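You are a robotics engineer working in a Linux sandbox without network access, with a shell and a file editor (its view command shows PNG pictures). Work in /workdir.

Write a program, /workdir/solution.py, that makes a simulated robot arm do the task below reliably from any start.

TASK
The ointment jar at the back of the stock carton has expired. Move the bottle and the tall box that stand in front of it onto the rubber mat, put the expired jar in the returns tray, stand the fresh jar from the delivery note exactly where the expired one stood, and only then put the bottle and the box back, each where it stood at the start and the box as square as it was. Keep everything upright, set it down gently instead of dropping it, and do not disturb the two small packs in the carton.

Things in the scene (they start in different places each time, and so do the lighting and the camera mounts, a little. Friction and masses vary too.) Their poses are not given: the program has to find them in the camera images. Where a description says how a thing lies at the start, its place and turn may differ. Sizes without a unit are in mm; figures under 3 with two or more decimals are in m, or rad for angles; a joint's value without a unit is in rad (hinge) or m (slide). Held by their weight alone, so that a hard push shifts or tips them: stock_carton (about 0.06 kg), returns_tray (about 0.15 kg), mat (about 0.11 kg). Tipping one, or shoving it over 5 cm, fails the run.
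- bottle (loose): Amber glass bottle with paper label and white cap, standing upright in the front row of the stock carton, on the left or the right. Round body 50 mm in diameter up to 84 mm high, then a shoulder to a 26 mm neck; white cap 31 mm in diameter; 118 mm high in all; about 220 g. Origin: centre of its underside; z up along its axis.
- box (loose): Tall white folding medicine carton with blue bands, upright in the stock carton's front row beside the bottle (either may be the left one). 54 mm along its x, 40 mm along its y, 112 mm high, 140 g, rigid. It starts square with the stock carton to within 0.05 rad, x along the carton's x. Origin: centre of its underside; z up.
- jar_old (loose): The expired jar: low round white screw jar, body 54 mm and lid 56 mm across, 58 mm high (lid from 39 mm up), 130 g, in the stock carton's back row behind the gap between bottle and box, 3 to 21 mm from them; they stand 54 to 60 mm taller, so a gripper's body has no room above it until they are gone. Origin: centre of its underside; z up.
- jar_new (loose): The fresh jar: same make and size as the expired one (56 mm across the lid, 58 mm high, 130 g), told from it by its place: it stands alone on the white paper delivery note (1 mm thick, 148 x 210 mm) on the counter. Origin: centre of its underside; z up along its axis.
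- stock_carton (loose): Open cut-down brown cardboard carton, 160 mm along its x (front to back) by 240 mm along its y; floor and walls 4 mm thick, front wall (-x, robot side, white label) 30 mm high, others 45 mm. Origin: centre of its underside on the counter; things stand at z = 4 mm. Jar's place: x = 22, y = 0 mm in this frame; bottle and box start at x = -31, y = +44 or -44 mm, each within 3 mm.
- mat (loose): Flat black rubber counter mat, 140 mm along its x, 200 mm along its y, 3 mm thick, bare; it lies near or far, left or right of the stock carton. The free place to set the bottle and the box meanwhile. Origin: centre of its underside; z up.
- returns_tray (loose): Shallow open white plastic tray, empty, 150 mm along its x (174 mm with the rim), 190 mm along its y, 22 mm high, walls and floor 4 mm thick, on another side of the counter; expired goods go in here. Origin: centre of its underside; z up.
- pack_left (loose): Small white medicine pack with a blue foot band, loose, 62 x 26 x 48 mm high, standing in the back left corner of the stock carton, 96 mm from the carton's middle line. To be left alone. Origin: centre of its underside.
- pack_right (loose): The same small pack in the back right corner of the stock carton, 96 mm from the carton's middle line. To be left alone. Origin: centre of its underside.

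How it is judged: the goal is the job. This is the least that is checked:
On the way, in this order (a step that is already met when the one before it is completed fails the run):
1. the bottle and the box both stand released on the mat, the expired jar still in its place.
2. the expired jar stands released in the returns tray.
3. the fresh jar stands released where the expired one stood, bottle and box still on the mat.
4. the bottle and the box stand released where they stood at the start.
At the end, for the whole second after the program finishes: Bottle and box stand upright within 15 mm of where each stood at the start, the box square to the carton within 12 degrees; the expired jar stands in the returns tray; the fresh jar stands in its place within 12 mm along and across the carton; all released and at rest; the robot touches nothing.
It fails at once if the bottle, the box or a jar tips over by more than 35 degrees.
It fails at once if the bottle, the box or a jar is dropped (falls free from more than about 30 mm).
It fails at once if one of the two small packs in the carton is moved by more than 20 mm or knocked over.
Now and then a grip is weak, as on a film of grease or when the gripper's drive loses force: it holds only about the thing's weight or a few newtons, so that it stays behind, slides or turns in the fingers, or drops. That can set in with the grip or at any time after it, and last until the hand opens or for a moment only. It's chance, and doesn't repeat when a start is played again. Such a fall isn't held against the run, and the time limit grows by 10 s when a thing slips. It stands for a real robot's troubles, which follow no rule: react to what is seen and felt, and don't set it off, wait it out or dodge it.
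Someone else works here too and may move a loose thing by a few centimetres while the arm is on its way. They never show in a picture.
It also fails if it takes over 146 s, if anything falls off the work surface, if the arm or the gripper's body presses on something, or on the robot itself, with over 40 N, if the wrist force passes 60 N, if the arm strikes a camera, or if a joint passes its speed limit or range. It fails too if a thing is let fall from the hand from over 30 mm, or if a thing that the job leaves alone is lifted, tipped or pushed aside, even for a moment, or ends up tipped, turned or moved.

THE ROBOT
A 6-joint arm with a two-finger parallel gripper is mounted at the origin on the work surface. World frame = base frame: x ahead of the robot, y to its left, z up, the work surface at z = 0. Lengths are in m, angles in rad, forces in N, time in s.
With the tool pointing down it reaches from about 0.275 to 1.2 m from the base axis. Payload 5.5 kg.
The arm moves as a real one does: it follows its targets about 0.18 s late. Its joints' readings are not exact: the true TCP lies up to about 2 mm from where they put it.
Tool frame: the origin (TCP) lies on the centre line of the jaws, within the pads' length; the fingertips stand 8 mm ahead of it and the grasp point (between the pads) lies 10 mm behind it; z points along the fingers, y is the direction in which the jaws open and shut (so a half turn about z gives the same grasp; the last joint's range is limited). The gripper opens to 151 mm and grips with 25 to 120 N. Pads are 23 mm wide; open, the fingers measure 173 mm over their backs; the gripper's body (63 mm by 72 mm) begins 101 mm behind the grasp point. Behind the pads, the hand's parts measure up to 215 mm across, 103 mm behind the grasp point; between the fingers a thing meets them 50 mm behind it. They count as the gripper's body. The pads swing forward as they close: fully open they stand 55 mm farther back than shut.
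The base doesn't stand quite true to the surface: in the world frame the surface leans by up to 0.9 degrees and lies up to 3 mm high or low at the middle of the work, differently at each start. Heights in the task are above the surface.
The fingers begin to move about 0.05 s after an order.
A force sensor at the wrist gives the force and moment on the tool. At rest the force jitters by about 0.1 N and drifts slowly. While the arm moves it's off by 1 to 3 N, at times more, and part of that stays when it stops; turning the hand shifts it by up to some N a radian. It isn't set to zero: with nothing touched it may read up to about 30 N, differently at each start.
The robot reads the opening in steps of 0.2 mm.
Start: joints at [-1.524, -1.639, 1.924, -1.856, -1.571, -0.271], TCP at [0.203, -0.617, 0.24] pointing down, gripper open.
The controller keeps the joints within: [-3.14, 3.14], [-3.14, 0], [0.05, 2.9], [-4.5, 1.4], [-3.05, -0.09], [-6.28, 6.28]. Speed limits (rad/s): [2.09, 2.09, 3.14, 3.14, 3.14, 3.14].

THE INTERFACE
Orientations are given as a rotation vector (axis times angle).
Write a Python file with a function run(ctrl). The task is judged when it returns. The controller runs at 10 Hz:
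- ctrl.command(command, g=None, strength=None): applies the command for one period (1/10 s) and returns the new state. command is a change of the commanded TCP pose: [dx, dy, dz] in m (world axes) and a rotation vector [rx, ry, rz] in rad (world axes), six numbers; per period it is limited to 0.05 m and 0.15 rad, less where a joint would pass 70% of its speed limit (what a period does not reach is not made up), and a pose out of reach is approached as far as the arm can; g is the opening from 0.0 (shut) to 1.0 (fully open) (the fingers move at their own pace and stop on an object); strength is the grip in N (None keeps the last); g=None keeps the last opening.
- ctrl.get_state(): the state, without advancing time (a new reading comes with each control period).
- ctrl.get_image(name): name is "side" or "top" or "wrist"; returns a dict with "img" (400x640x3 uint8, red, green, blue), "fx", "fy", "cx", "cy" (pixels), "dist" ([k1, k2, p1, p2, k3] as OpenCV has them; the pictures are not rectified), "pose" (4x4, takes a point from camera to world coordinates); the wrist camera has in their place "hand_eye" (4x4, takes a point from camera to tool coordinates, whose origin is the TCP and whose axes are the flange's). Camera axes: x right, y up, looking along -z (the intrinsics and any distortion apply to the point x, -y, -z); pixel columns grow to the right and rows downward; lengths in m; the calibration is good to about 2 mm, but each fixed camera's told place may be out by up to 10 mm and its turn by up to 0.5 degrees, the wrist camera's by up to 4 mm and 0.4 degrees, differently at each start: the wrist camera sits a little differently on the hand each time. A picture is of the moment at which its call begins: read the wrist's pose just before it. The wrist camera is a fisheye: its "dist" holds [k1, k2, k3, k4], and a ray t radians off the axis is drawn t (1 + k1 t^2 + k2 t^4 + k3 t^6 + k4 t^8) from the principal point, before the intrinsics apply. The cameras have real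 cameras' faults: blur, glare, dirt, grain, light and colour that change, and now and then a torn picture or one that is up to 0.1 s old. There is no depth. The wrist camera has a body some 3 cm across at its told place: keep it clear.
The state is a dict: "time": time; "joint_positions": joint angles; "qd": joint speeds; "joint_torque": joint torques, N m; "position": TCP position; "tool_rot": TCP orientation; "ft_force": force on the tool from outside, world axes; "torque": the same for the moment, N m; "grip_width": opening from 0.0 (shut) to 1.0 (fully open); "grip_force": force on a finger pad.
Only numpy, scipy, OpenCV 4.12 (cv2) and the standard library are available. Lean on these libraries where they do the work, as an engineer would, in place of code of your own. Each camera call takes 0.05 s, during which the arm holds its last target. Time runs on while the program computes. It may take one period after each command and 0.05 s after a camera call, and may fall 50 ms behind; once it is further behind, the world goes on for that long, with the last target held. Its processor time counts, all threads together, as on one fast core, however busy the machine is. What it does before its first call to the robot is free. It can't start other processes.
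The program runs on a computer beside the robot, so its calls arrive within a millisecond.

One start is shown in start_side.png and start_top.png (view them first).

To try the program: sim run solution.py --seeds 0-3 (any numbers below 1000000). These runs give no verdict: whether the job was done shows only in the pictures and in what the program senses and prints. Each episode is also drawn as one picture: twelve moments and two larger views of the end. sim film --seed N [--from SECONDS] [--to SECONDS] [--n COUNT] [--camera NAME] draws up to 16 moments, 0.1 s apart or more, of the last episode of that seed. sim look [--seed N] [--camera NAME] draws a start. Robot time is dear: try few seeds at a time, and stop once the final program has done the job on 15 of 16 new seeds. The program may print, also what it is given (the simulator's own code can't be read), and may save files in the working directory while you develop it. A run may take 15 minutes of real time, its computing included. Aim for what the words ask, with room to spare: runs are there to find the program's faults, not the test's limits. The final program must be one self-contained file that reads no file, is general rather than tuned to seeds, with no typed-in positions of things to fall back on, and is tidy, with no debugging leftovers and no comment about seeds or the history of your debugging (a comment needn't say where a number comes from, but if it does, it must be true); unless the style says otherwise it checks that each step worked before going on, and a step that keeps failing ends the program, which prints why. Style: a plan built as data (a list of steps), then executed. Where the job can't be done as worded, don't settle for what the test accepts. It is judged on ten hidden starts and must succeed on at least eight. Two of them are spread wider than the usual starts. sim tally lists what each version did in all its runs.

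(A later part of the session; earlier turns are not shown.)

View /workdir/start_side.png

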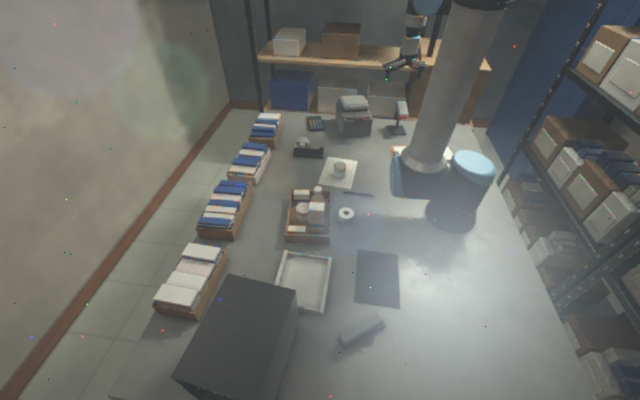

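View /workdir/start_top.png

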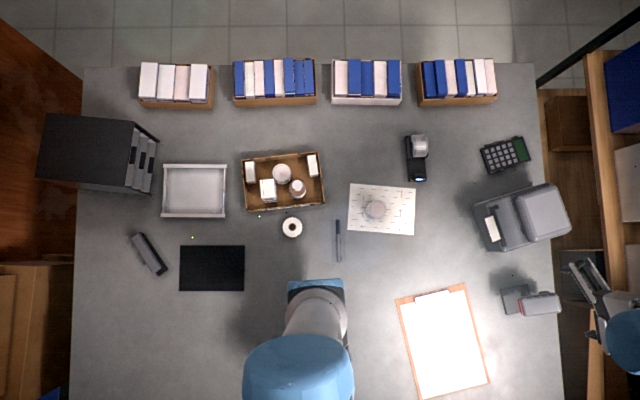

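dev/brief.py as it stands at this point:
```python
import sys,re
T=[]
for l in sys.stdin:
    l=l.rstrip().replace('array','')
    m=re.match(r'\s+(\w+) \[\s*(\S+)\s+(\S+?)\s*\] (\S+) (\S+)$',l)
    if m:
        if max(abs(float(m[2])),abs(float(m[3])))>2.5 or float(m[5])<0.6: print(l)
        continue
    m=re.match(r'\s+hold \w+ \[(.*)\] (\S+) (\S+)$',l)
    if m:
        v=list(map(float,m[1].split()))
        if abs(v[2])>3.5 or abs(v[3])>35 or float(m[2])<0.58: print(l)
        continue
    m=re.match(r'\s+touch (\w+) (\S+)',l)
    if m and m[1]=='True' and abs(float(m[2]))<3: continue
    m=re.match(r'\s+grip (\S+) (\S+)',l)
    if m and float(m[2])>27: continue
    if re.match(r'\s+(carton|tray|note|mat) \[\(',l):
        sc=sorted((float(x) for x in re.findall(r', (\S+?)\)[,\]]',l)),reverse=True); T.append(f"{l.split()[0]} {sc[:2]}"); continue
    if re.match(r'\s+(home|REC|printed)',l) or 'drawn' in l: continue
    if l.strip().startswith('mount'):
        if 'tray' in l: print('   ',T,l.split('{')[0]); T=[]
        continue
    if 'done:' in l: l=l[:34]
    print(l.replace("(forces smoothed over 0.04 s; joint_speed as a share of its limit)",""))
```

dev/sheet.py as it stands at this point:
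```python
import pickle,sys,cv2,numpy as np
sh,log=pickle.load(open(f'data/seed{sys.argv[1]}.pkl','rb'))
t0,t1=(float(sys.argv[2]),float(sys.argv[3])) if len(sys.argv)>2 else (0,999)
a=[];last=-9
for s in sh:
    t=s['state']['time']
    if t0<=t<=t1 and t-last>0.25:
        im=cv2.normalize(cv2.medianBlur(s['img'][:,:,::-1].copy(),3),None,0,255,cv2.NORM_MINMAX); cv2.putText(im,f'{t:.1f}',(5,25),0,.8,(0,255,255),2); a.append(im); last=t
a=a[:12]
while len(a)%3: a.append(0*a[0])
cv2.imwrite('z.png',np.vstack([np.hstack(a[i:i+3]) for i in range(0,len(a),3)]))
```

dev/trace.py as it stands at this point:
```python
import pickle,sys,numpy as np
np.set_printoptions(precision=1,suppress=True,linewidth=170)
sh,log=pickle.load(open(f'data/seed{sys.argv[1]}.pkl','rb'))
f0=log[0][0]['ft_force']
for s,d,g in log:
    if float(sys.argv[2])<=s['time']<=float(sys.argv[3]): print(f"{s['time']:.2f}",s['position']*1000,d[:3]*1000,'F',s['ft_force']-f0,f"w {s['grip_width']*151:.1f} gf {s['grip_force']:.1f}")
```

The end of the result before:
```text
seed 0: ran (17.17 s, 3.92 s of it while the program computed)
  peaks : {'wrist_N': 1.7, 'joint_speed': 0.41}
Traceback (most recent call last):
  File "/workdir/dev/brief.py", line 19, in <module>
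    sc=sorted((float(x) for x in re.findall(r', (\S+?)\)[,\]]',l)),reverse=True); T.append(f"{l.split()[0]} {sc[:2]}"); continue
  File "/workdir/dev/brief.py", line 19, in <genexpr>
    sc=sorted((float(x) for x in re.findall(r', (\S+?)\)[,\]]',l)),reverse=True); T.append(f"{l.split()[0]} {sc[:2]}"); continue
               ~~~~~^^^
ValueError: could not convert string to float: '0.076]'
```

```bash
cd /workdir; sed -i "s/r', (\\\\S+?)\\\\)\[,\\\\\]\]'/r', ([0-9.]+)\\\\)'/" dev/brief.py; grep findall dev/brief.py; python3 dev/brief.py < dev/last.txt; cat data/log0.txt
```

```text
        sc=sorted((float(x) for x in re.findall(r', ([0-9.]+)\)',l)),reverse=True); T.append(f"{l.split()[0]} {sc[:2]}"); continue
seed 0: ran (17.17 s, 3.92 s of it while the program computed)
  peaks : {'wrist_N': 1.7, 'joint_speed': 0.41}
       7.1 s  done: survey the cou
      12.4 s  done: take stock of 
      12.4 s  find tray, note and mat: the tray is not to be seen
      12.4 s  find tray, note and mat: the tray is not to be seen
      12.4 s  find tray, note and mat: the tray is not to be seen
      12.4 s  find tray, note and mat: the tray is not to be seen
    Stopping: 'find tray, note and mat' failed 4 times.
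seed 1: ran (106.42 s, 4.47 s of it while the program computed)
  peaks : {'wrist_N': 22.99, 'joint_speed': 0.44}
       7.1 s  done: survey the cou
        carton [-3.  -0.5] 0.003 0.88
      12.7 s  done: take stock of 
        jar_new [-1.5 24.1] 0.0 0.87
    ['carton [0.67]', 'tray [0.26, 0.14]', 'tray [0.26, 0.14]', 'tray [0.26, 0.14]', 'tray [0.26, 0.14]', 'carton [0.73, 0.6]', 'tray [0.96, 0.68]', 'note [1.0, 0.66]', 'mat [1.0, 0.37]']     mount [ 0.0026  0.0014  0.0001  0.0016 -0.002   0.0146] counter [-0.0003 -0.0075 -0.0026] 
      12.7 s  done: find tray, not
      28.0 s  done: box onto the m
      41.4 s  done: bottle onto th
        hold jar_old [-0.5 -0.5 16.1 -3.1] 0.34 0.88
        touch False -7.8
      51.6 s  expired jar into the returns tray: the jar_old did not rise with the hand
      64.7 s  done: expired jar in
        jar_new [-0.   0.4] 0.0 0.47
        hold jar_new [-0.6 -0.7  1.7  1.3] 0.53 0.53
      78.8 s  done: fresh jar into
      92.0 s  done: bottle back in
     104.8 s  done: box back into 
seed 2: ran (108.86 s, 4.91 s of it while the program computed)
  peaks : {'wrist_N': 19.5, 'joint_speed': 0.41}; upsets: ['mat was moved 19 mm at 24.3 s']
       7.2 s  done: survey the cou
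      12.5 s  done: take stock of 
        jar_new [ 1.4 -7.5] 0.0 0.96
    ['carton [0.84, 0.58]', 'tray [0.85, 0.63]', 'note [0.93, 0.68]', 'mat [1.0, 0.57]']     mount [-0.     -0.0003 -0.0008 -0.0006 -0.0061  0.0083] counter [-0.0006  0.0024  0.0134] 
      12.5 s  done: find tray, not
        mat [16.5 -9.1] -0.0 1.0
      31.8 s  done: box onto the m
      45.1 s  done: bottle onto th
        jar_old [-0.2  0.2] 0.0 0.56
      59.7 s  done: expired jar in
        jar_new [-0.4  0.6] 0.0 0.33
      80.3 s  done: fresh jar into
      94.2 s  done: bottle back in
     107.3 s  done: box back into 
seed 3: ran (100.86 s, 5.86 s of it while the program computed)
  peaks : {'wrist_N': 26.53, 'joint_speed': 0.41}; upsets: ['mat was moved 25 mm at 23.1 s']
       7.2 s  done: survey the cou
      12.8 s  done: take stock of 
        jar_new [-9.2 14.6] 0.0 0.87
    ['carton [0.62, 0.43]', 'tray [0.92, 0.47]', 'note [1.0, 0.52]', 'mat [1.0, 0.45]']     mount [-0.0002  0.0028  0.0004  0.001  -0.0008  0.013 ] counter [-0.0005  0.0162  0.007 ] 
      12.8 s  done: find tray, not
        mat [-13.1  20.7] 0.001 0.98
      30.0 s  done: box onto the m
      43.9 s  done: bottle onto th
        jar_old [-0.1  0.1] 0.0 0.57
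      58.7 s  done: expired jar in
      72.2 s  done: fresh jar into
      86.1 s  done: bottle back in
      99.3 s  done: box back into 
4 run
seed 0: ran (17.17 s, 3.92 s of it while the program computed)
  peaks (forces smoothed over 0.04 s; joint_speed as a share of its limit): {'wrist_N': 1.7, 'joint_speed': 0.41}
  printed:
    carton [(array([0.609, 0.076]), -0.18, 0.67)]
       7.1 s  done: survey the counter
        carton [-1.2 -2.4] 0.002 0.67
        box [ 0. -0.] 0.0 0.91
        bottle [0.1 0.1] 0.0 0.78
        jar_old [-0. -0.] 0.0 0.94
    mount [-0.0018 -0.0011  0.0003 -0.0008  0.0028  0.0138] counter [ 0.0006 -0.0065  0.013 ] {'carton': 0.6, 'bottle': 0.68, 'box': 0.51, 'jar_old': 0.85, 'pack_left': 0.69, 'pack_right': 0.72}
    home {'box': (array([-0.0307,  0.0465]), 0.01879516346882104), 'bottle': (array([-0.029 , -0.0396]), 0.01310065447904929), 'jar_old': (array([0.0217, 0.0012]), 0.01310065447904929), 'jar_new': (array([0.0217, 0.0012]), 0.01310065447904929)}
      12.4 s  done: take stock of the carton
    tray [(array([0.618, 0.15 ]), -0.2, 0.26), (array([0.72 , 0.285]), 0.05, 0.14)]
      12.4 s  find tray, note and mat: the tray is not to be seen
    tray [(array([0.618, 0.15 ]), -0.2, 0.26), (array([0.72 , 0.285]), 0.05, 0.14)]
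      12.4 s  find tray, note and mat: the tray is not to be seen
    tray [(array([0.618, 0.15 ]), -0.2, 0.26), (array([0.72 , 0.285]), 0.05, 0.14)]
      12.4 s  find tray, note and mat: the tray is not to be seen
    tray [(array([0.618, 0.15 ]), -0.2, 0.26), (array([0.72 , 0.285]), 0.05, 0.14)]
      12.4 s  find tray, note and mat: the tray is not to be seen
    Stopping: 'find tray, note and mat' failed 4 times.
    REC /workdir/data/r_745420.pkl
```

```bash
cd /workdir; python3 dev/sheet.py 0; cp z.png z1.png; python3 dev/sheet.py 2 60 72; python3 dev/trace.py 1 44.5 52 | cut -c1-110; grep -A12 "done: expired" data/log2.txt
```

View /workdir/z1.png

View /workdir/z.png

```text
44.52 [667.9 -34.3  81.7] [-0.   0.  -1.9] F [0.4 2.9 1.1] w 80.0 gf 0.0
44.62 [668.  -34.3  80.5] [-0.   0.  -5.2] F [0.9 2.6 1.4] w 80.0 gf 0.0
44.73 [668.  -34.4  77.2] [-0.1  0.  -7.5] F [0.4 2.8 1. ] w 80.0 gf 0.0
44.83 [668.  -34.4  71.5] [-0.1  0.  -8.9] F [0.8 2.5 1.1] w 80.0 gf 0.0
44.92 [667.9 -34.3  64. ] [-0.1  0.  -9.3] F [0.4 2.7 0.6] w 80.0 gf 0.0
45.02 [667.8 -34.3  55.4] [-0.1  0.  -8.9] F [0.8 2.8 0.5] w 80.0 gf 0.0
45.12 [667.7 -34.3  46.6] [-0.1  0.  -7.5] F [0.4 3.2 1. ] w 80.0 gf 0.0
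45.23 [667.5 -34.3  38.6] [-0.   0.  -5.2] F [0.5 2.3 0.4] w 80.0 gf 0.0
45.33 [667.4 -34.3  32.2] [-0.   0.  -1.9] F [0.6 2.9 0.1] w 80.0 gf 0.0
45.42 [667.3 -34.2  28.3] [0. 0. 0.] F [0.5 2.7 0.7] w 80.0 gf 0.0
45.52 [667.3 -34.2  26.5] [0. 0. 0.] F [0.5 2.8 0.6] w 80.0 gf 0.0
45.62 [667.4 -34.2  25.9] [0. 0. 0.] F [0.3 2.4 0.8] w 80.0 gf 0.0
45.73 [667.4 -34.3  25.7] [0. 0. 0.] F [0.3 2.6 0.6] w 80.0 gf 0.0
45.83 [667.4 -34.3  25.7] [0. 0. 0.] F [0.6 2.5 0.5] w 73.8 gf 0.0
45.92 [667.4 -34.3  25.6] [0. 0. 0.] F [0.6 2.5 0.6] w 57.6 gf 0.0
46.02 [667.6 -34.3  25.8] [0. 0. 0.] F [0.3 2.9 3.5] w 55.1 gf 31.6
46.12 [667.7 -34.3  25.9] [0. 0. 0.] F [0.4 2.9 3.4] w 55.1 gf 31.7
46.38 [667.4 -34.3  25.8] [0.  0.  2.2] F [0.5 2.4 0.2] w 55.9 gf 3.4
46.48 [667.3 -34.3  27. ] [0.  0.  4.8] F [0.5 2.6 0.4] w 55.9 gf 3.4
46.58 [667.3 -34.3  30.1] [0.  0.  4.8] F [-0.   2.1  0.3] w 55.9 gf 3.2
46.67 [667.4 -34.3  34.1] [0.  0.  2.2] F [0.3 2.8 0.6] w 55.9 gf 3.0
46.77 [667.5 -34.2  37.2] [0. 0. 0.] F [0.6 2.5 0.9] w 55.9 gf 2.9
46.88 [667.5 -34.3  38.8] [0. 0. 0.] F [0.7 2.8 0.8] w 55.9 gf 2.8
46.98 [667.5 -34.3  39.4] [0. 0. 0.] F [0.8 2.7 0.8] w 55.9 gf 3.3
47.08 [667.4 -34.3  39.5] [0. 0. 0.] F [0.6 2.9 0.5] w 55.9 gf 3.4
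47.39 [667.3 -34.2  39.7] [-0.1  0.   2.5] F [0.5 2.4 0.1] w 55.9 gf 3.4
47.49 [667.3 -34.2  40.9] [-0.1  0.   2.5] F [0.6 2.5 0.6] w 55.9 gf 3.4
47.59 [667.3 -34.2  42.8] [0. 0. 0.] F [0.6 2.3 0.8] w 55.9 gf 3.4
47.69 [667.3 -34.2  43.9] [0. 0. 0.] F [0.5 2.5 0.5] w 55.9 gf 3.4
47.79 [667.3 -34.2  44.3] [0. 0. 0.] F [0.8 2.9 0.7] w 55.9 gf 3.4
47.89 [667.3 -34.2  44.5] [0. 0. 0.] F [0.9 2.7 0.8] w 55.9 gf 3.4
47.99 [667.3 -34.2  44.5] [ 0.   0.  -0.7] F [0.9 2.5 1. ] w 55.9 gf 3.4
48.09 [667.4 -34.2  44.2] [ 0.   0.  -0.7] F [1.1 2.4 1.5] w 55.9 gf 3.5
48.19 [667.3 -34.2  43.6] [ 0.   0.  -0.7] F [1.1 2.6 1.2] w 55.9 gf 3.5
48.29 [667.4 -34.3  43. ] [ 0.   0.  -0.7] F [0.8 2.6 1.5] w 55.9 gf 3.6
48.39 [667.4 -34.2  42.3] [ 0.   0.  -0.7] F [0.6 2.8 1.2] w 55.9 gf 3.6
48.49 [667.4 -34.2  41.6] [ 0.   0.  -0.7] F [0.5 2.6 1.4] w 55.9 gf 3.7
48.59 [667.3 -34.2  40.9] [ 0.   0.  -0.7] F [0.9 2.5 1.6] w 55.9 gf 3.7
48.69 [667.3 -34.2  40.2] [ 0.   0.  -0.7] F [0.5 2.6 1.1] w 55.9 gf 3.8
48.79 [667.4 -34.2  39.5] [ 0.   0.  -0.7] F [0.8 2.4 1.4] w 55.9 gf 3.8
48.89 [667.3 -34.2  38.8] [ 0.   0.  -0.7] F [0.6 2.4 1.4] w 55.9 gf 3.4
48.99 [667.3 -34.2  38.1] [ 0.   0.  -0.7] F [0.6 2.5 1.4] w 55.9 gf 3.4
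49.09 [667.3 -34.3  37.4] [ 0.   0.  -0.7] F [0.6 2.3 1.8] w 55.9 gf 3.4
49.19 [667.3 -34.2  36.7] [ 0.   0.  -0.7] F [0.8 2.2 1.4] w 55.9 gf 3.4
49.29 [667.3 -34.2  36. ] [ 0.   0.  -0.7] F [0.7 2.5 1.5] w 55.9 gf 3.4
49.39 [667.3 -34.3  35.3] [ 0.   0.  -0.7] F [0.7 2.1 1.2] w 55.9 gf 3.4
49.49 [667.3 -34.3  34.6] [ 0.   0.  -0.7] F [0.8 2.4 1.2] w 55.9 gf 3.4
49.59 [667.3 -34.2  33.9] [ 0.   0.  -0.7] F [0.4 2.3 1.1] w 55.9 gf 3.4
49.69 [667.4 -34.2  33.2] [ 0.   0.  -0.7] F [0.7 2.3 1.3] w 55.9 gf 3.4
49.79 [667.3 -34.2  32.5] [ 0.   0.  -0.7] F [0.5 2.3 1.4] w 55.9 gf 3.4
49.89 [667.4 -34.2  31.8] [ 0.   0.  -0.7] F [0.6 2.2 1.5] w 55.9 gf 3.4
49.99 [667.3 -34.3  31.1] [0. 0. 0.] F [0.4 2.7 1. ] w 62.3 gf 0.0
50.09 [667.2 -34.2  30.7] [0. 0. 0.] F [0.6 2.7 1.4] w 78.2 gf 0.0
50.19 [667.3 -34.2  30.6] [0. 0. 0.] F [0.3 2.5 1.2] w 80.0 gf 0.0
50.29 [667.3 -34.2  30.6] [0. 0. 0.] F [0.3 2.7 1.1] w 80.0 gf 0.0
50.39 [667.2 -34.1  30.9] [0.  0.  5.5] F [0.8 2.6 1. ] w 80.0 gf 0.0
50.49 [667.1 -34.2  34.1] [ 0.   0.  14.5] F [0.7 2.6 0.2] w 80.0 gf 0.0
50.59 [667.  -34.2  43.4] [ 0.   0.  20.5] F [ 0.9  2.4 -0.5] w 80.0 gf 0.0
50.69 [667.2 -34.1  59. ] [ 0.   0.  23.5] F [ 1.   2.8 -0.3] w 80.0 gf 0.0
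50.79 [667.5 -34.3  79.2] [ 0.   0.  23.5] F [0.4 2.6 0.5] w 80.0 gf 0.0
50.89 [667.8 -34.3 101.4] [ 0.   0.  20.5] F [1.3 3.2 2. ] w 80.0 gf 0.0
50.99 [668.  -34.4 122.8] [ 0.   0.  14.5] F [0.  2.9 2.4] w 80.0 gf 0.0
51.09 [668.  -34.4 140.3] [0.  0.  5.5] F [0.9 3.3 2.2] w 80.0 gf 0.0
51.19 [667.9 -34.4 151.3] [0. 0. 0.] F [0.9 3.2 1.8] w 80.0 gf 0.0
51.29 [667.7 -34.3 156.2] [0. 0. 0.] F [0.7 3.3 1.1] w 80.0 gf 0.0
51.39 [667.5 -34.2 157.9] [0. 0. 0.] F [0.5 2.7 1. ] w 80.0 gf 0.0
51.49 [667.4 -34.2 158.5] [0. 0. 0.] F [0.4 2.7 0.8] w 80.0 gf 0.0
51.59 [667.3 -34.2 158.6] [0. 0. 0.] F [0.4 2.8 0.7] w 80.0 gf 0.0
51.69 [667.4 -34.2 158.7] [ 0.1 -0.1 -0. ] F [0.7 2.7 0.8] w 80.0 gf 0.0
51.79 [667.4 -34.2 158.7] [0. 0. 0.] F [0.2 3.  0.8] w 80.0 gf 0.0
51.89 [667.4 -34.3 158.7] [0. 0. 0.] F [0.4 2.9 0.8] w 80.0 gf 0.0
51.99 [667.4 -34.3 158.8] [0. 0. 0.] F [0.5 3.  0.8] w 80.0 gf 0.0
      59.7 s  done: expired jar into the returns tray
        jar_new [-0.4 -0.2] 0.0 0.97
        jar_new [-0.4  0.6] 0.0 0.33
        jar_new [-0.4  0.3] 0.0 0.98
        grip 55.1 30.7
        hold jar_new [-0.4 -0.9  2.2  7.1] 0.76 0.76
        hold jar_new [-0.5 -0.9  2.7  8.2] 0.67 0.67
        hold jar_new [ -0.6  -0.7  -0.5 -13.8] 0.8 0.8
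        carton [-0.   0.1] 0.0 0.99
        hold jar_new [ -0.6  -0.6  -0.  -13.8] 0.86 0.86
        carton [-0.2 -0.1] -0.0 0.96
        touch True 0.1
        jar_new [0.9 0.5] 0.0 0.99
```

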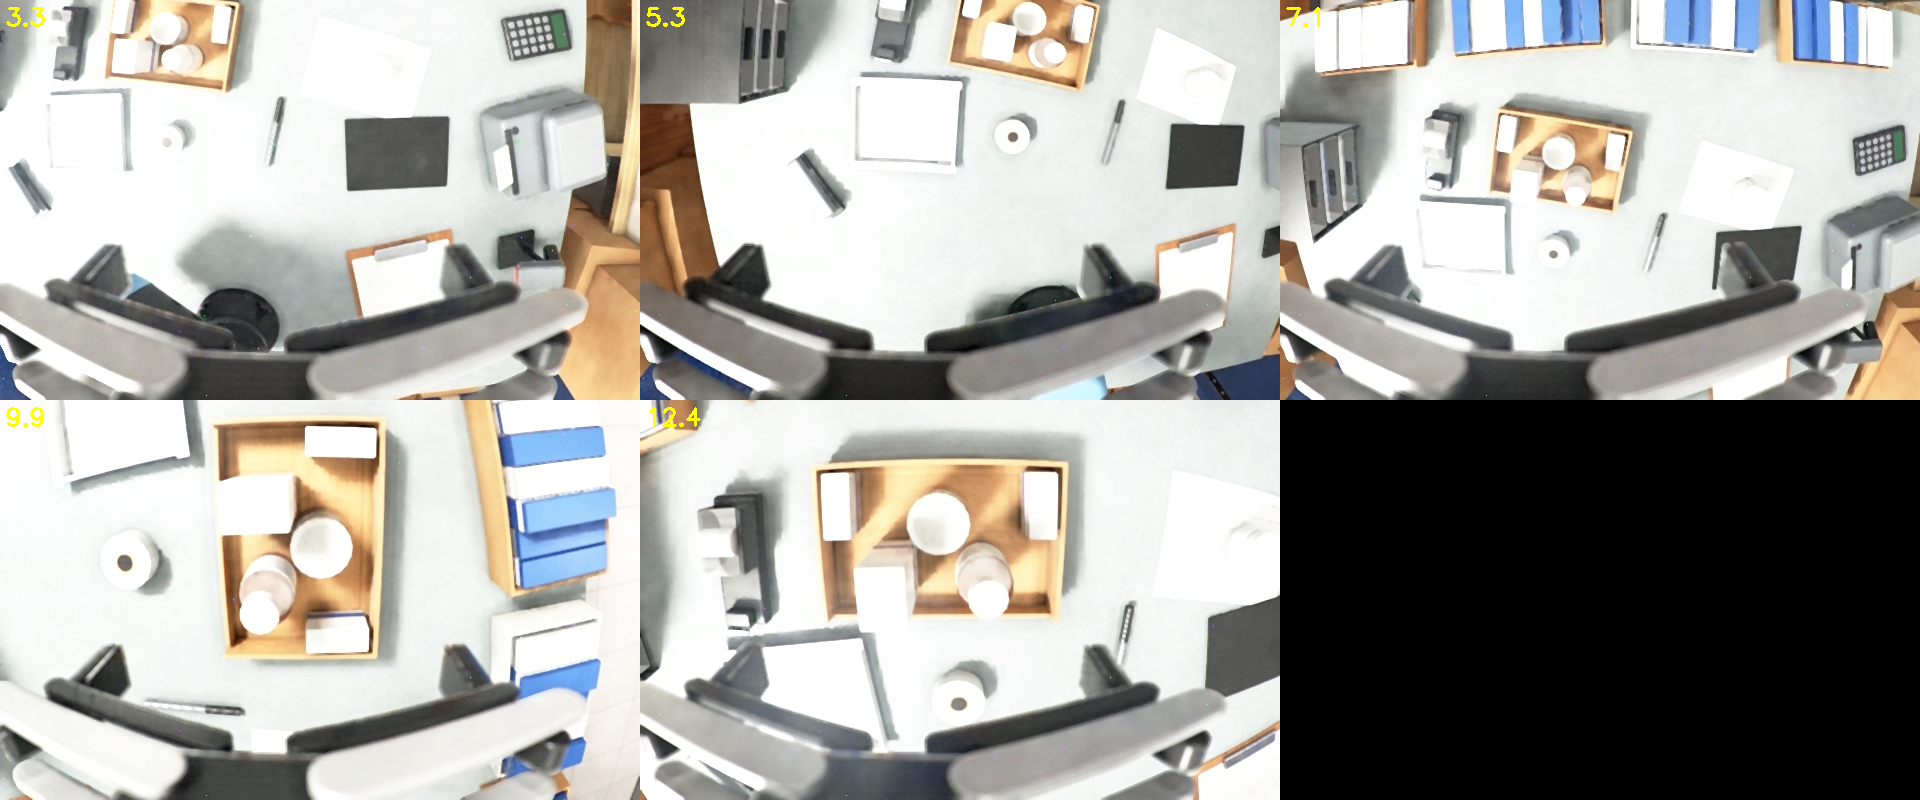

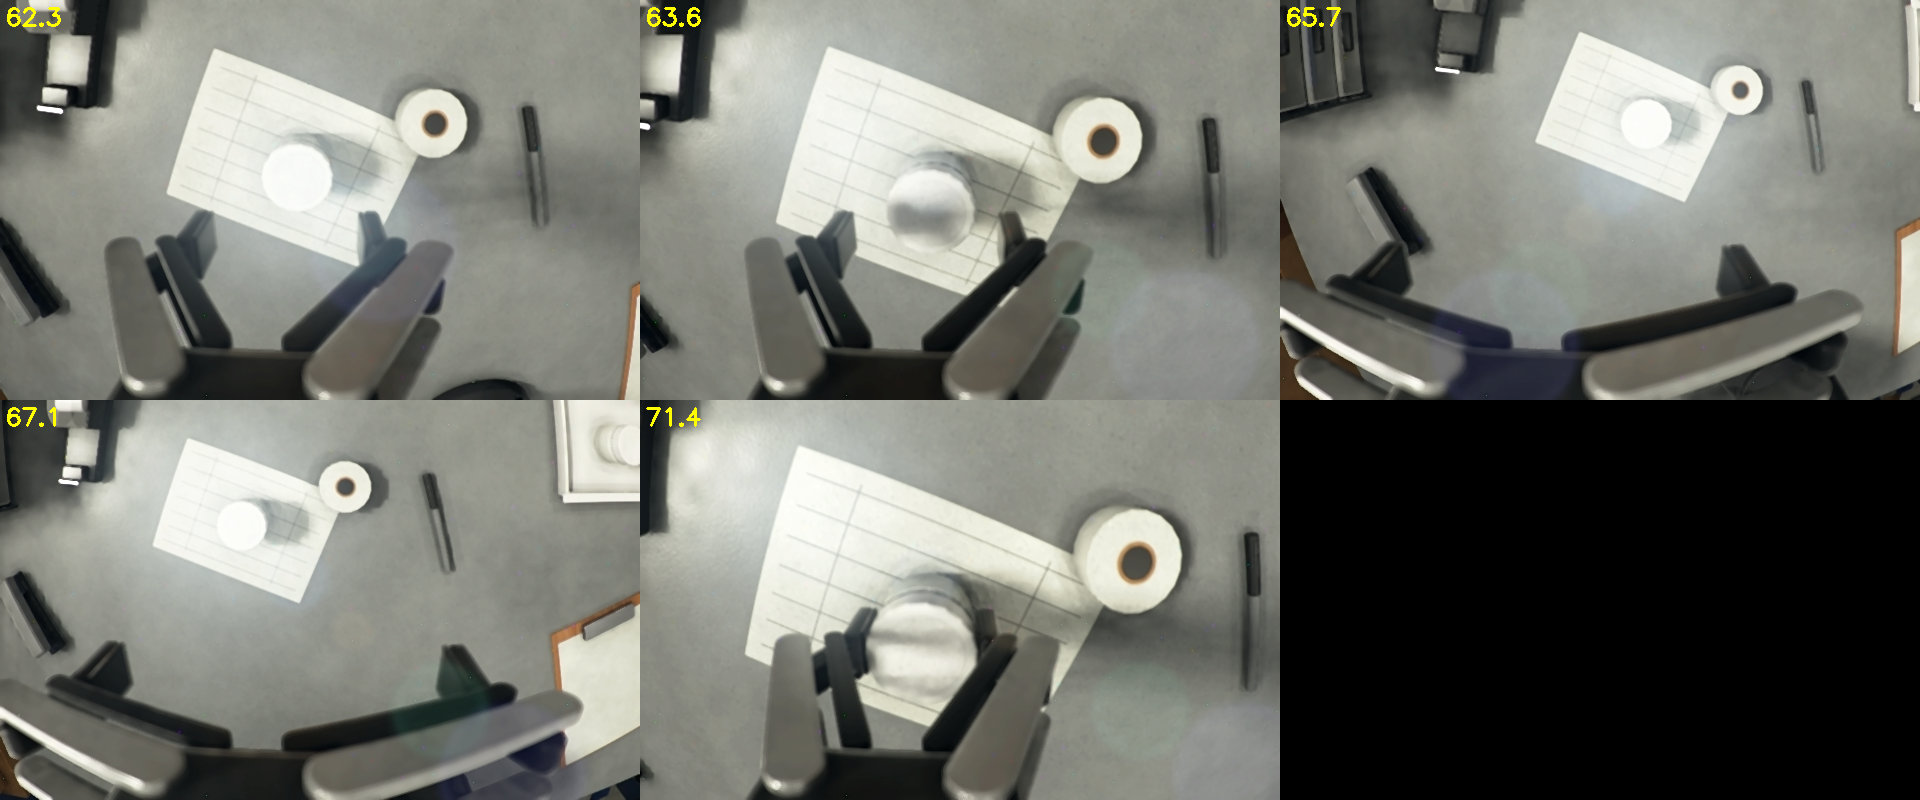

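```bash
cd /workdir; mkdir -p looks; for s in 0 $(seq 12 46); do for c in wrist; do f=$(sim look --seed $s --camera $c | sed 's/picture: //'); mv $f looks/${c}_$s.png; done; done; python3 -c "
import cv2,numpy as np
a=[]
for s in [0]+list(range(12,47)):
    im=cv2.imread(f'looks/wrist_{s}.png'); print(s,int(np.median(im[60:230,200:600])),round((im.min(2)>=253).mean(),3),end=' | ')
    im=cv2.resize(im,(320,200),interpolation=cv2.INTER_AREA); cv2.putText(im,str(s),(5,20),0,.7,(0,0,255),2); a.append(im)
cv2.imwrite('z.png',np.vstack([np.hstack(a[i:i+6]) for i in range(0,36,6)]))
"
python3 - <<'E'
import pickle,glob
for f in glob.glob('/workdir/data/seed*.pkl'):
    sh,log=pickle.load(open(f,'rb'))
    print(f,[(round(s['time'],1),round(s['grip_force'],1)) for s,d,g in log if 0.2<s['grip_force']<24][:8])
E
```

View /workdir/z.png

```text
0 171 0.0 | 12 74 0.0 | 13 125 0.0 | 14 99 0.0 | 15 105 0.0 | 16 127 0.0 | 17 98 0.0 | 18 66 0.0 | 19 80 0.0 | 20 94 0.0 | 21 78 0.0 | 22 75 0.0 | 23 118 0.0 | 24 168 0.0 | 25 101 0.0 | 26 121 0.0 | 27 83 0.0 | 28 99 0.0 | 29 122 0.0 | 30 125 0.0 | 31 83 0.0 | 32 91 0.0 | 33 115 0.0 | 34 105 0.0 | 35 141 0.0 | 36 94 0.0 | 37 158 0.0 | 38 89 0.0 | 39 108 0.0 | 40 115 0.0 | 41 84 0.0 | 42 101 0.0 | 43 131 0.0 | 44 83 0.0 | 45 121 0.0 | 46 122 0.0 | /workdir/data/seed2.pkl []
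/workdir/data/seed6.pkl []
/workdir/data/seed1.pkl [(46.4, 3.4), (46.5, 3.4), (46.6, 3.2), (46.7, 3.0), (46.8, 2.9), (46.9, 2.8), (47.0, 3.3), (47.1, 3.4)]
/workdir/data/seed11.pkl []
/workdir/data/seed3.pkl []
/workdir/data/seed0.pkl []
```

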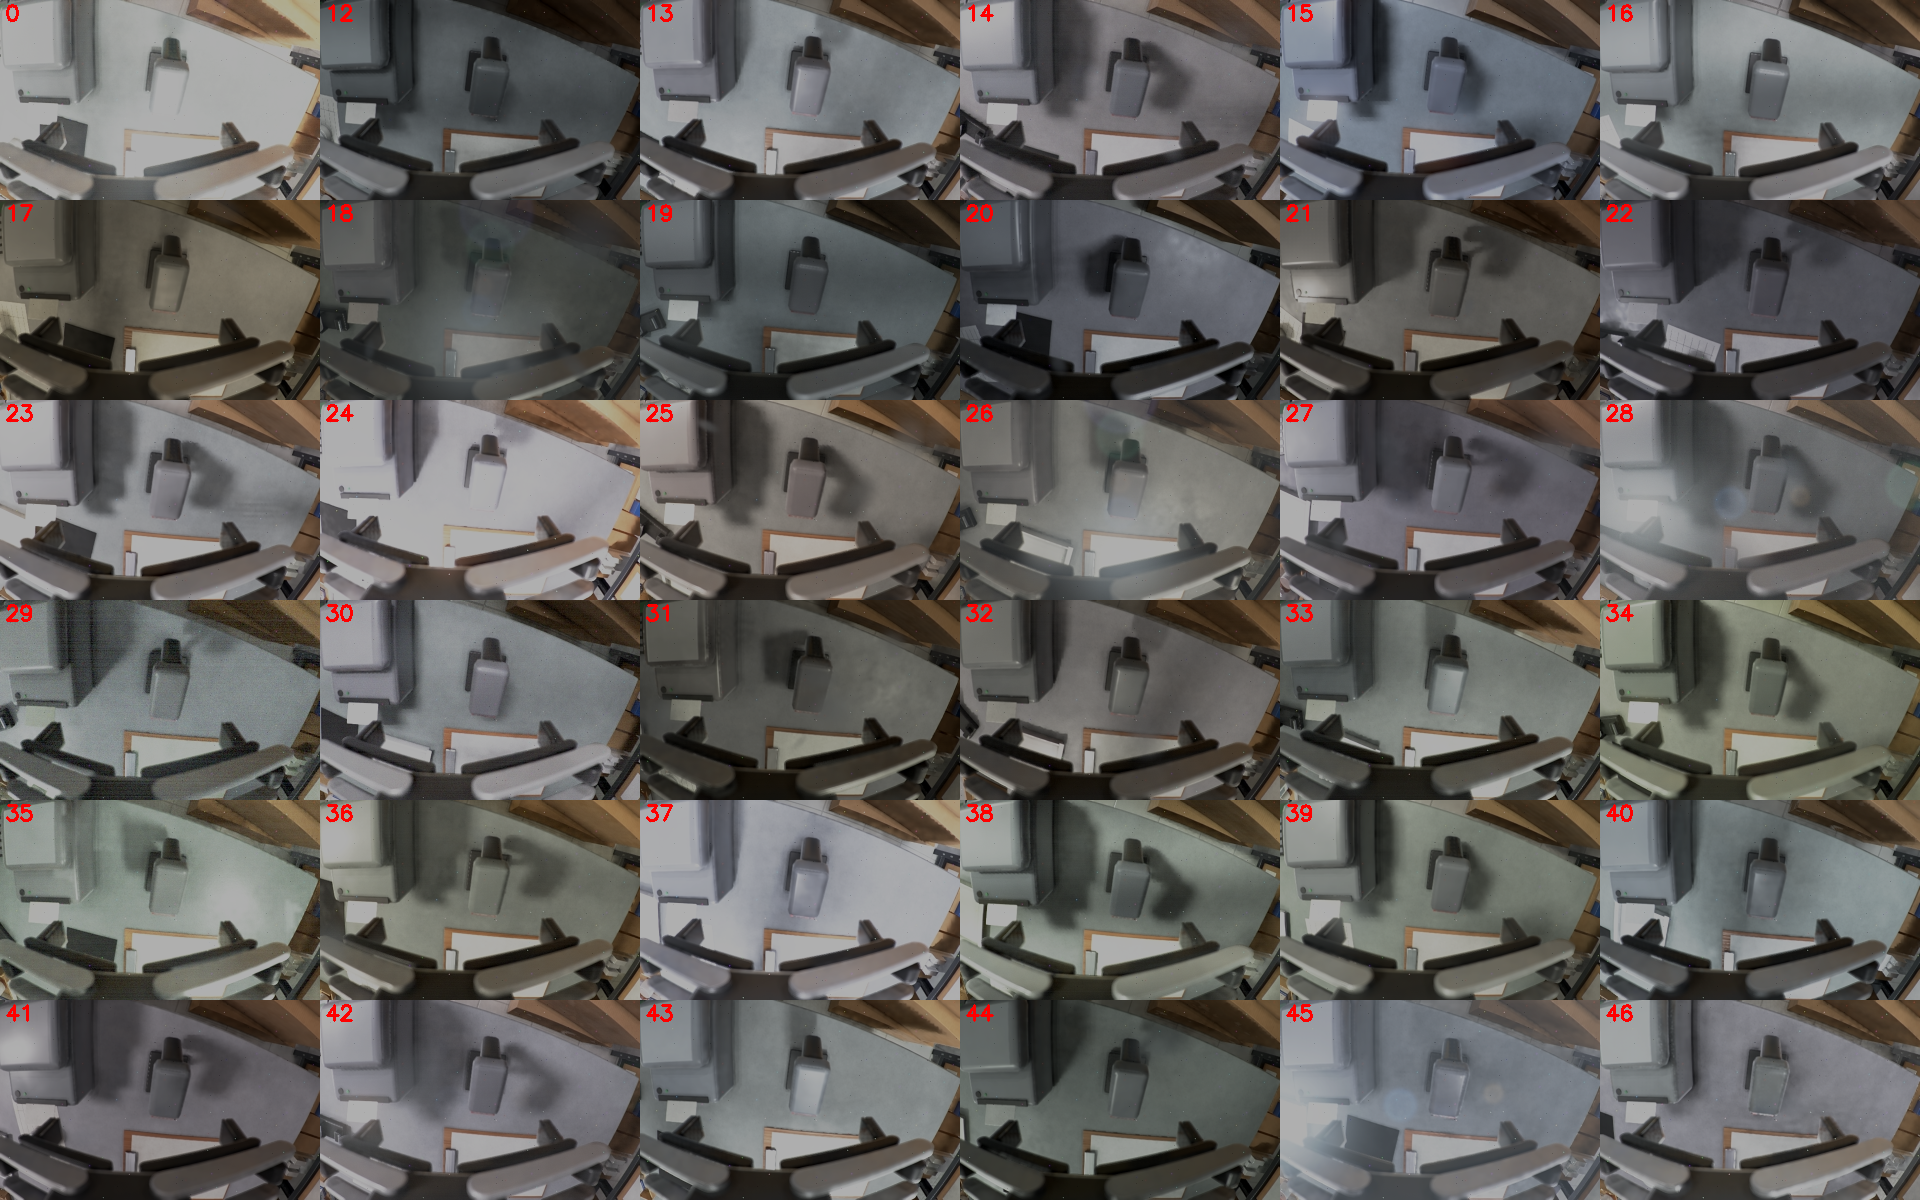

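```bash
cd /workdir; python3 - <<'E'
import pickle,cv2,numpy as np
sh,log=pickle.load(open('data/seed0.pkl','rb'))
o=[]
for i in (0,3,6,12):
    im=np.mean([s['img'] for s in sh[i:i+3]],0); print(np.percentile(im[:230],[1,50,90,95,99,99.9]))
    hi=np.percentile(im[:230],99); 
    o.append(np.clip((cv2.GaussianBlur(im,(0,0),.8)-(hi-18))*255/22,0,255).astype(np.uint8)[...,::-1])
cv2.imwrite('z.png',np.vstack([np.hstack(o[:2]),np.hstack(o[2:])]))
E
for s in 0 24 37; do for c in top side; do f=$(sim look --seed $s --camera $c | sed 's/picture: //'); mv $f looks/${c}_$s.png; done; done; python3 -c "
import cv2,numpy as np
cv2.imwrite('z1.png',np.vstack([np.hstack([cv2.imread(f'looks/{c}_{s}.png') for c in ('top','side')]) for s in (0,24,37)]))"
```

View /workdir/z.png

View /workdir/z1.png

```text
[ 54.66666667 169.         175.         175.         175.
 175.        ]
[ 41.99666667 163.         175.         175.         175.
 175.        ]
[ 59.66666667 165.         175.         175.         175.
 175.        ]
[ 56.66666667 167.66666667 175.         175.         175.
 175.        ]
```

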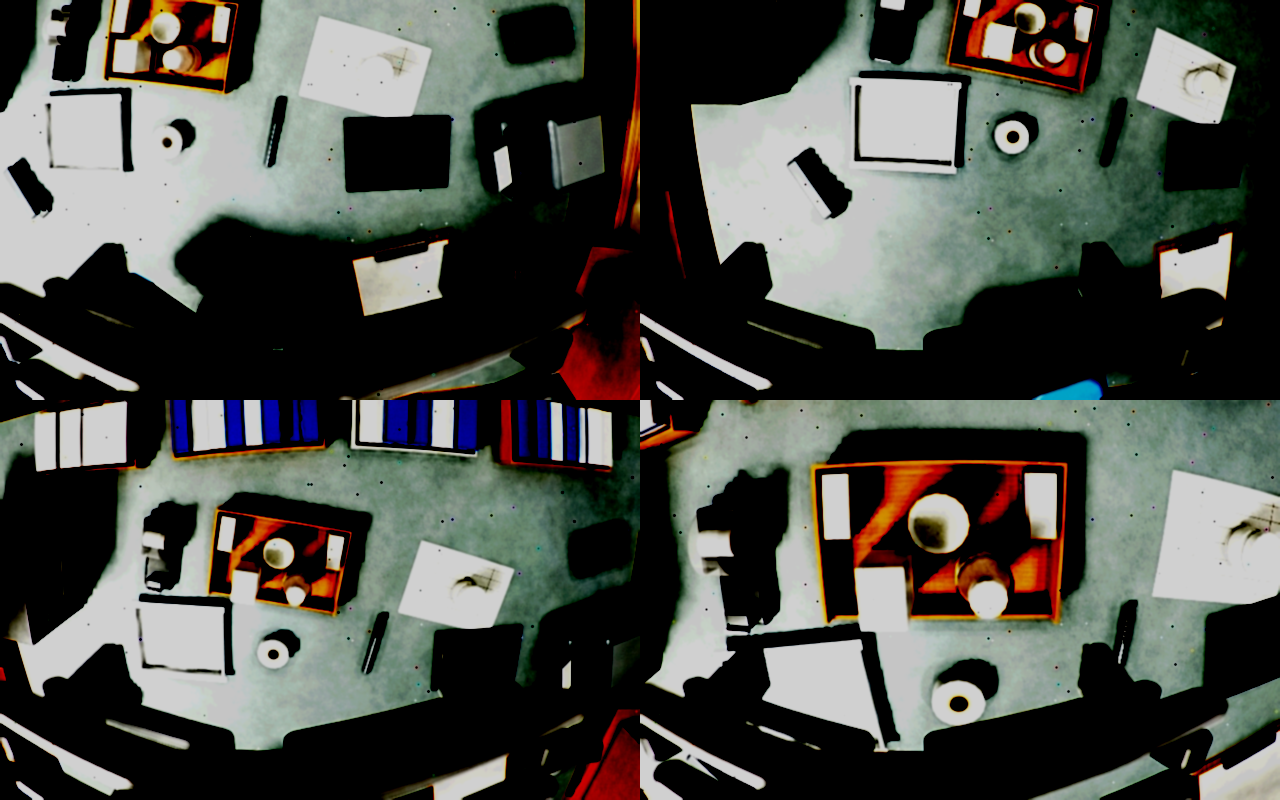

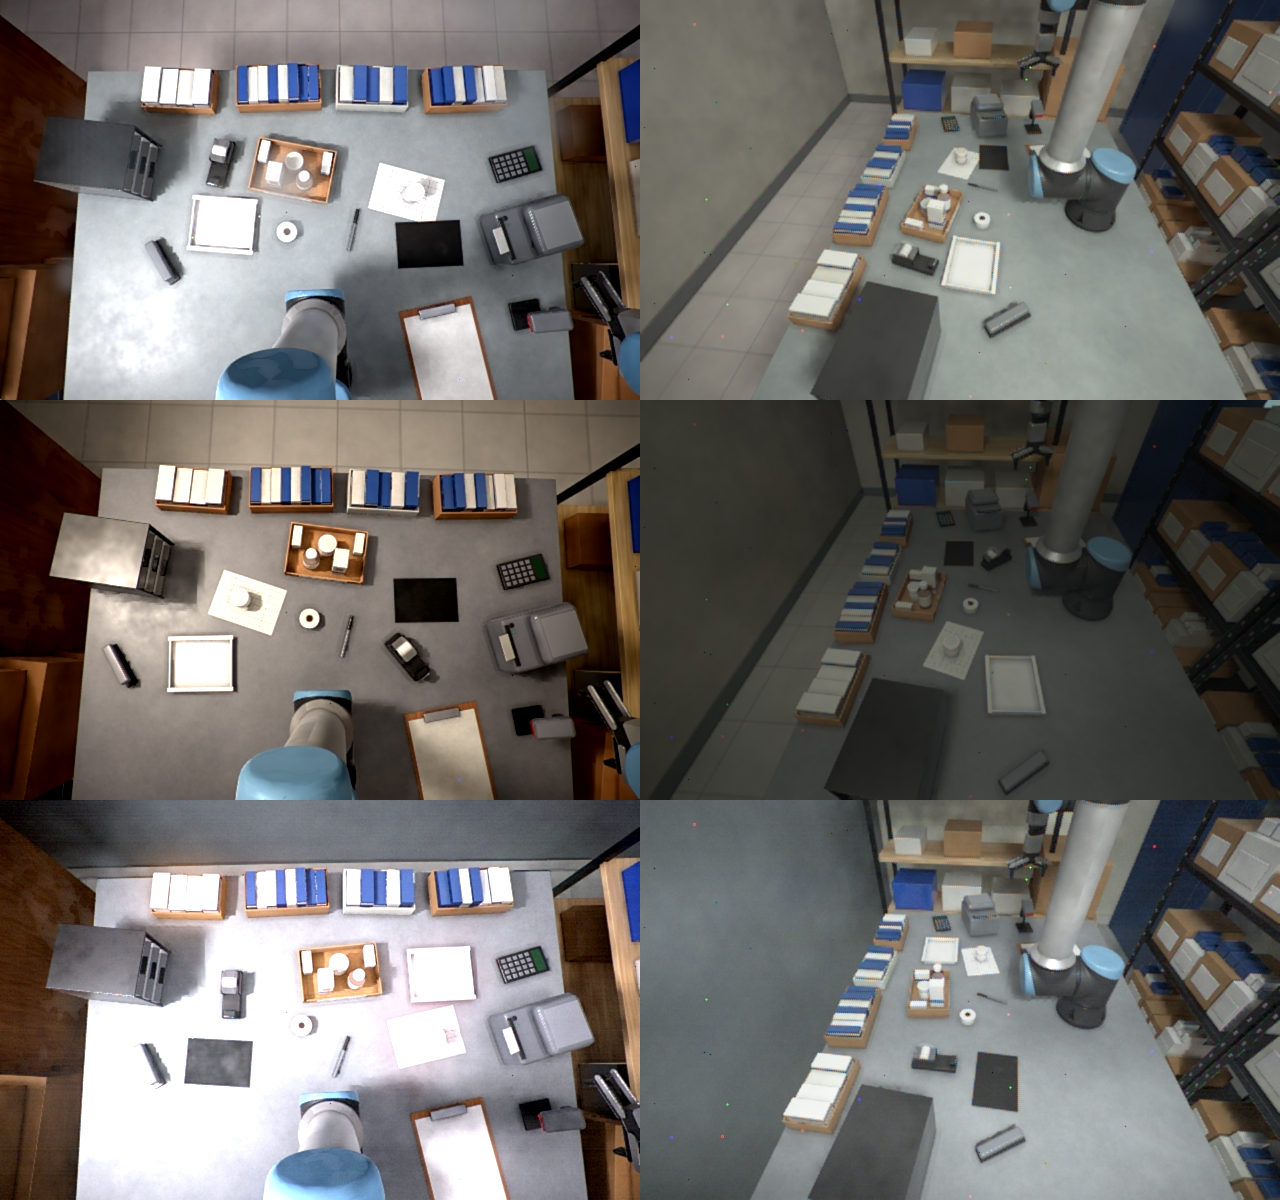

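```bash
cd /workdir; python3 - <<'E'
import pickle,cv2,numpy as np
np.set_printoptions(precision=1,suppress=True,linewidth=200)
for n in (0,1,2,3,6,11):
    sh,log=pickle.load(open(f'data/seed{n}.pkl','rb'))
    for i in (6,):
        F=np.array([s['img'][:230,:,1] for s in sh[i:i+3]],float); m=cv2.medianBlur(sh[i]['img'],5)[:230,:,1]; sd=F.var(0,ddof=1)
        print(n,'pct',np.percentile(m,[5,50,80,90,95,99,99.9]),'max all',np.max([cv2.medianBlur(s['img'],5).max((0,1)) for s in sh[::3]],0),'hot',sh[i]['img'].max((0,1)), F.mean((1,2)))
        print('   ',[(v,round(float(np.sqrt(sd[(m>=v)&(m<v+8)].mean())),1)) for v in range(40,255,8) if ((m>=v)&(m<v+8)).sum()>200])
E
```

```text
0 pct [ 85. 166. 174. 175. 175. 175. 175.] max all [175 175 175] hot [175 175 175] [147.3 147.4 147.3]
    [(56, 2.4), (64, 2.3), (72, 2.5), (80, 2.3), (88, 2.1), (96, 2.4), (104, 2.6), (112, 2.6), (120, 2.4), (128, 2.4), (136, 2.9), (144, 2.5), (152, 1.6), (160, 0.9), (168, 0.5)]
1 pct [ 33.  73.  96. 120. 148. 163. 174.] max all [175 175 175] hot [175 175 175] [77.2 77.1 77.1]
    [(40, 1.4), (48, 1.4), (56, 1.3), (64, 1.3), (72, 1.3), (80, 1.4), (88, 1.1), (96, 1.4), (104, 1.6), (112, 1.6), (120, 1.5), (128, 1.4), (136, 1.4), (144, 1.0), (152, 0.9), (160, 1.0), (168, 0.7)]
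2 pct [ 46. 104. 131. 162. 170. 174. 175.] max all [175 175 175] hot [175 175 175] [103.2 103.2 103.3]
    [(40, 0.5), (48, 1.2), (56, 1.2), (64, 1.0), (72, 1.2), (80, 1.3), (88, 1.2), (96, 0.8), (104, 0.8), (112, 0.8), (120, 1.4), (128, 1.2), (136, 1.1), (144, 1.0), (152, 1.1), (160, 0.8), (168, 0.3)]
3 pct [ 27.  97. 126. 153. 163. 174. 175.] max all [175 175 175] hot [175 175 175] [92.9 92.9 92.9]
    [(40, 1.5), (48, 1.4), (56, 1.3), (64, 1.3), (72, 1.5), (80, 1.5), (88, 1.1), (96, 0.7), (104, 0.9), (112, 1.1), (120, 0.8), (128, 1.0), (136, 1.1), (144, 1.4), (152, 1.0), (160, 0.8), (168, 0.3)]
6 pct [ 60. 109. 134. 153. 164. 171. 173.] max all [175 175 175] hot [175 175 175] [109.2 111.  108.8]
    [(40, 6.6), (48, 6.0), (56, 6.0), (64, 5.9), (72, 5.6), (80, 5.7), (88, 5.7), (96, 5.9), (104, 6.0), (112, 6.0), (120, 6.4), (128, 7.1), (136, 6.1), (144, 5.3), (152, 3.9), (160, 3.5), (168, 2.2)]
11 pct [ 49. 114. 134. 161. 165. 170. 171.] max all [175 175 175] hot [175 175 175] [108.2 108.  108.5]
    [(40, 2.6), (48, 3.2), (56, 3.2), (64, 2.9), (72, 2.5), (80, 2.6), (88, 3.2), (96, 3.0), (104, 2.6), (112, 1.9), (120, 1.9), (128, 2.2), (136, 4.0), (144, 3.5), (152, 2.4), (160, 1.4), (168, 0.7)]
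```

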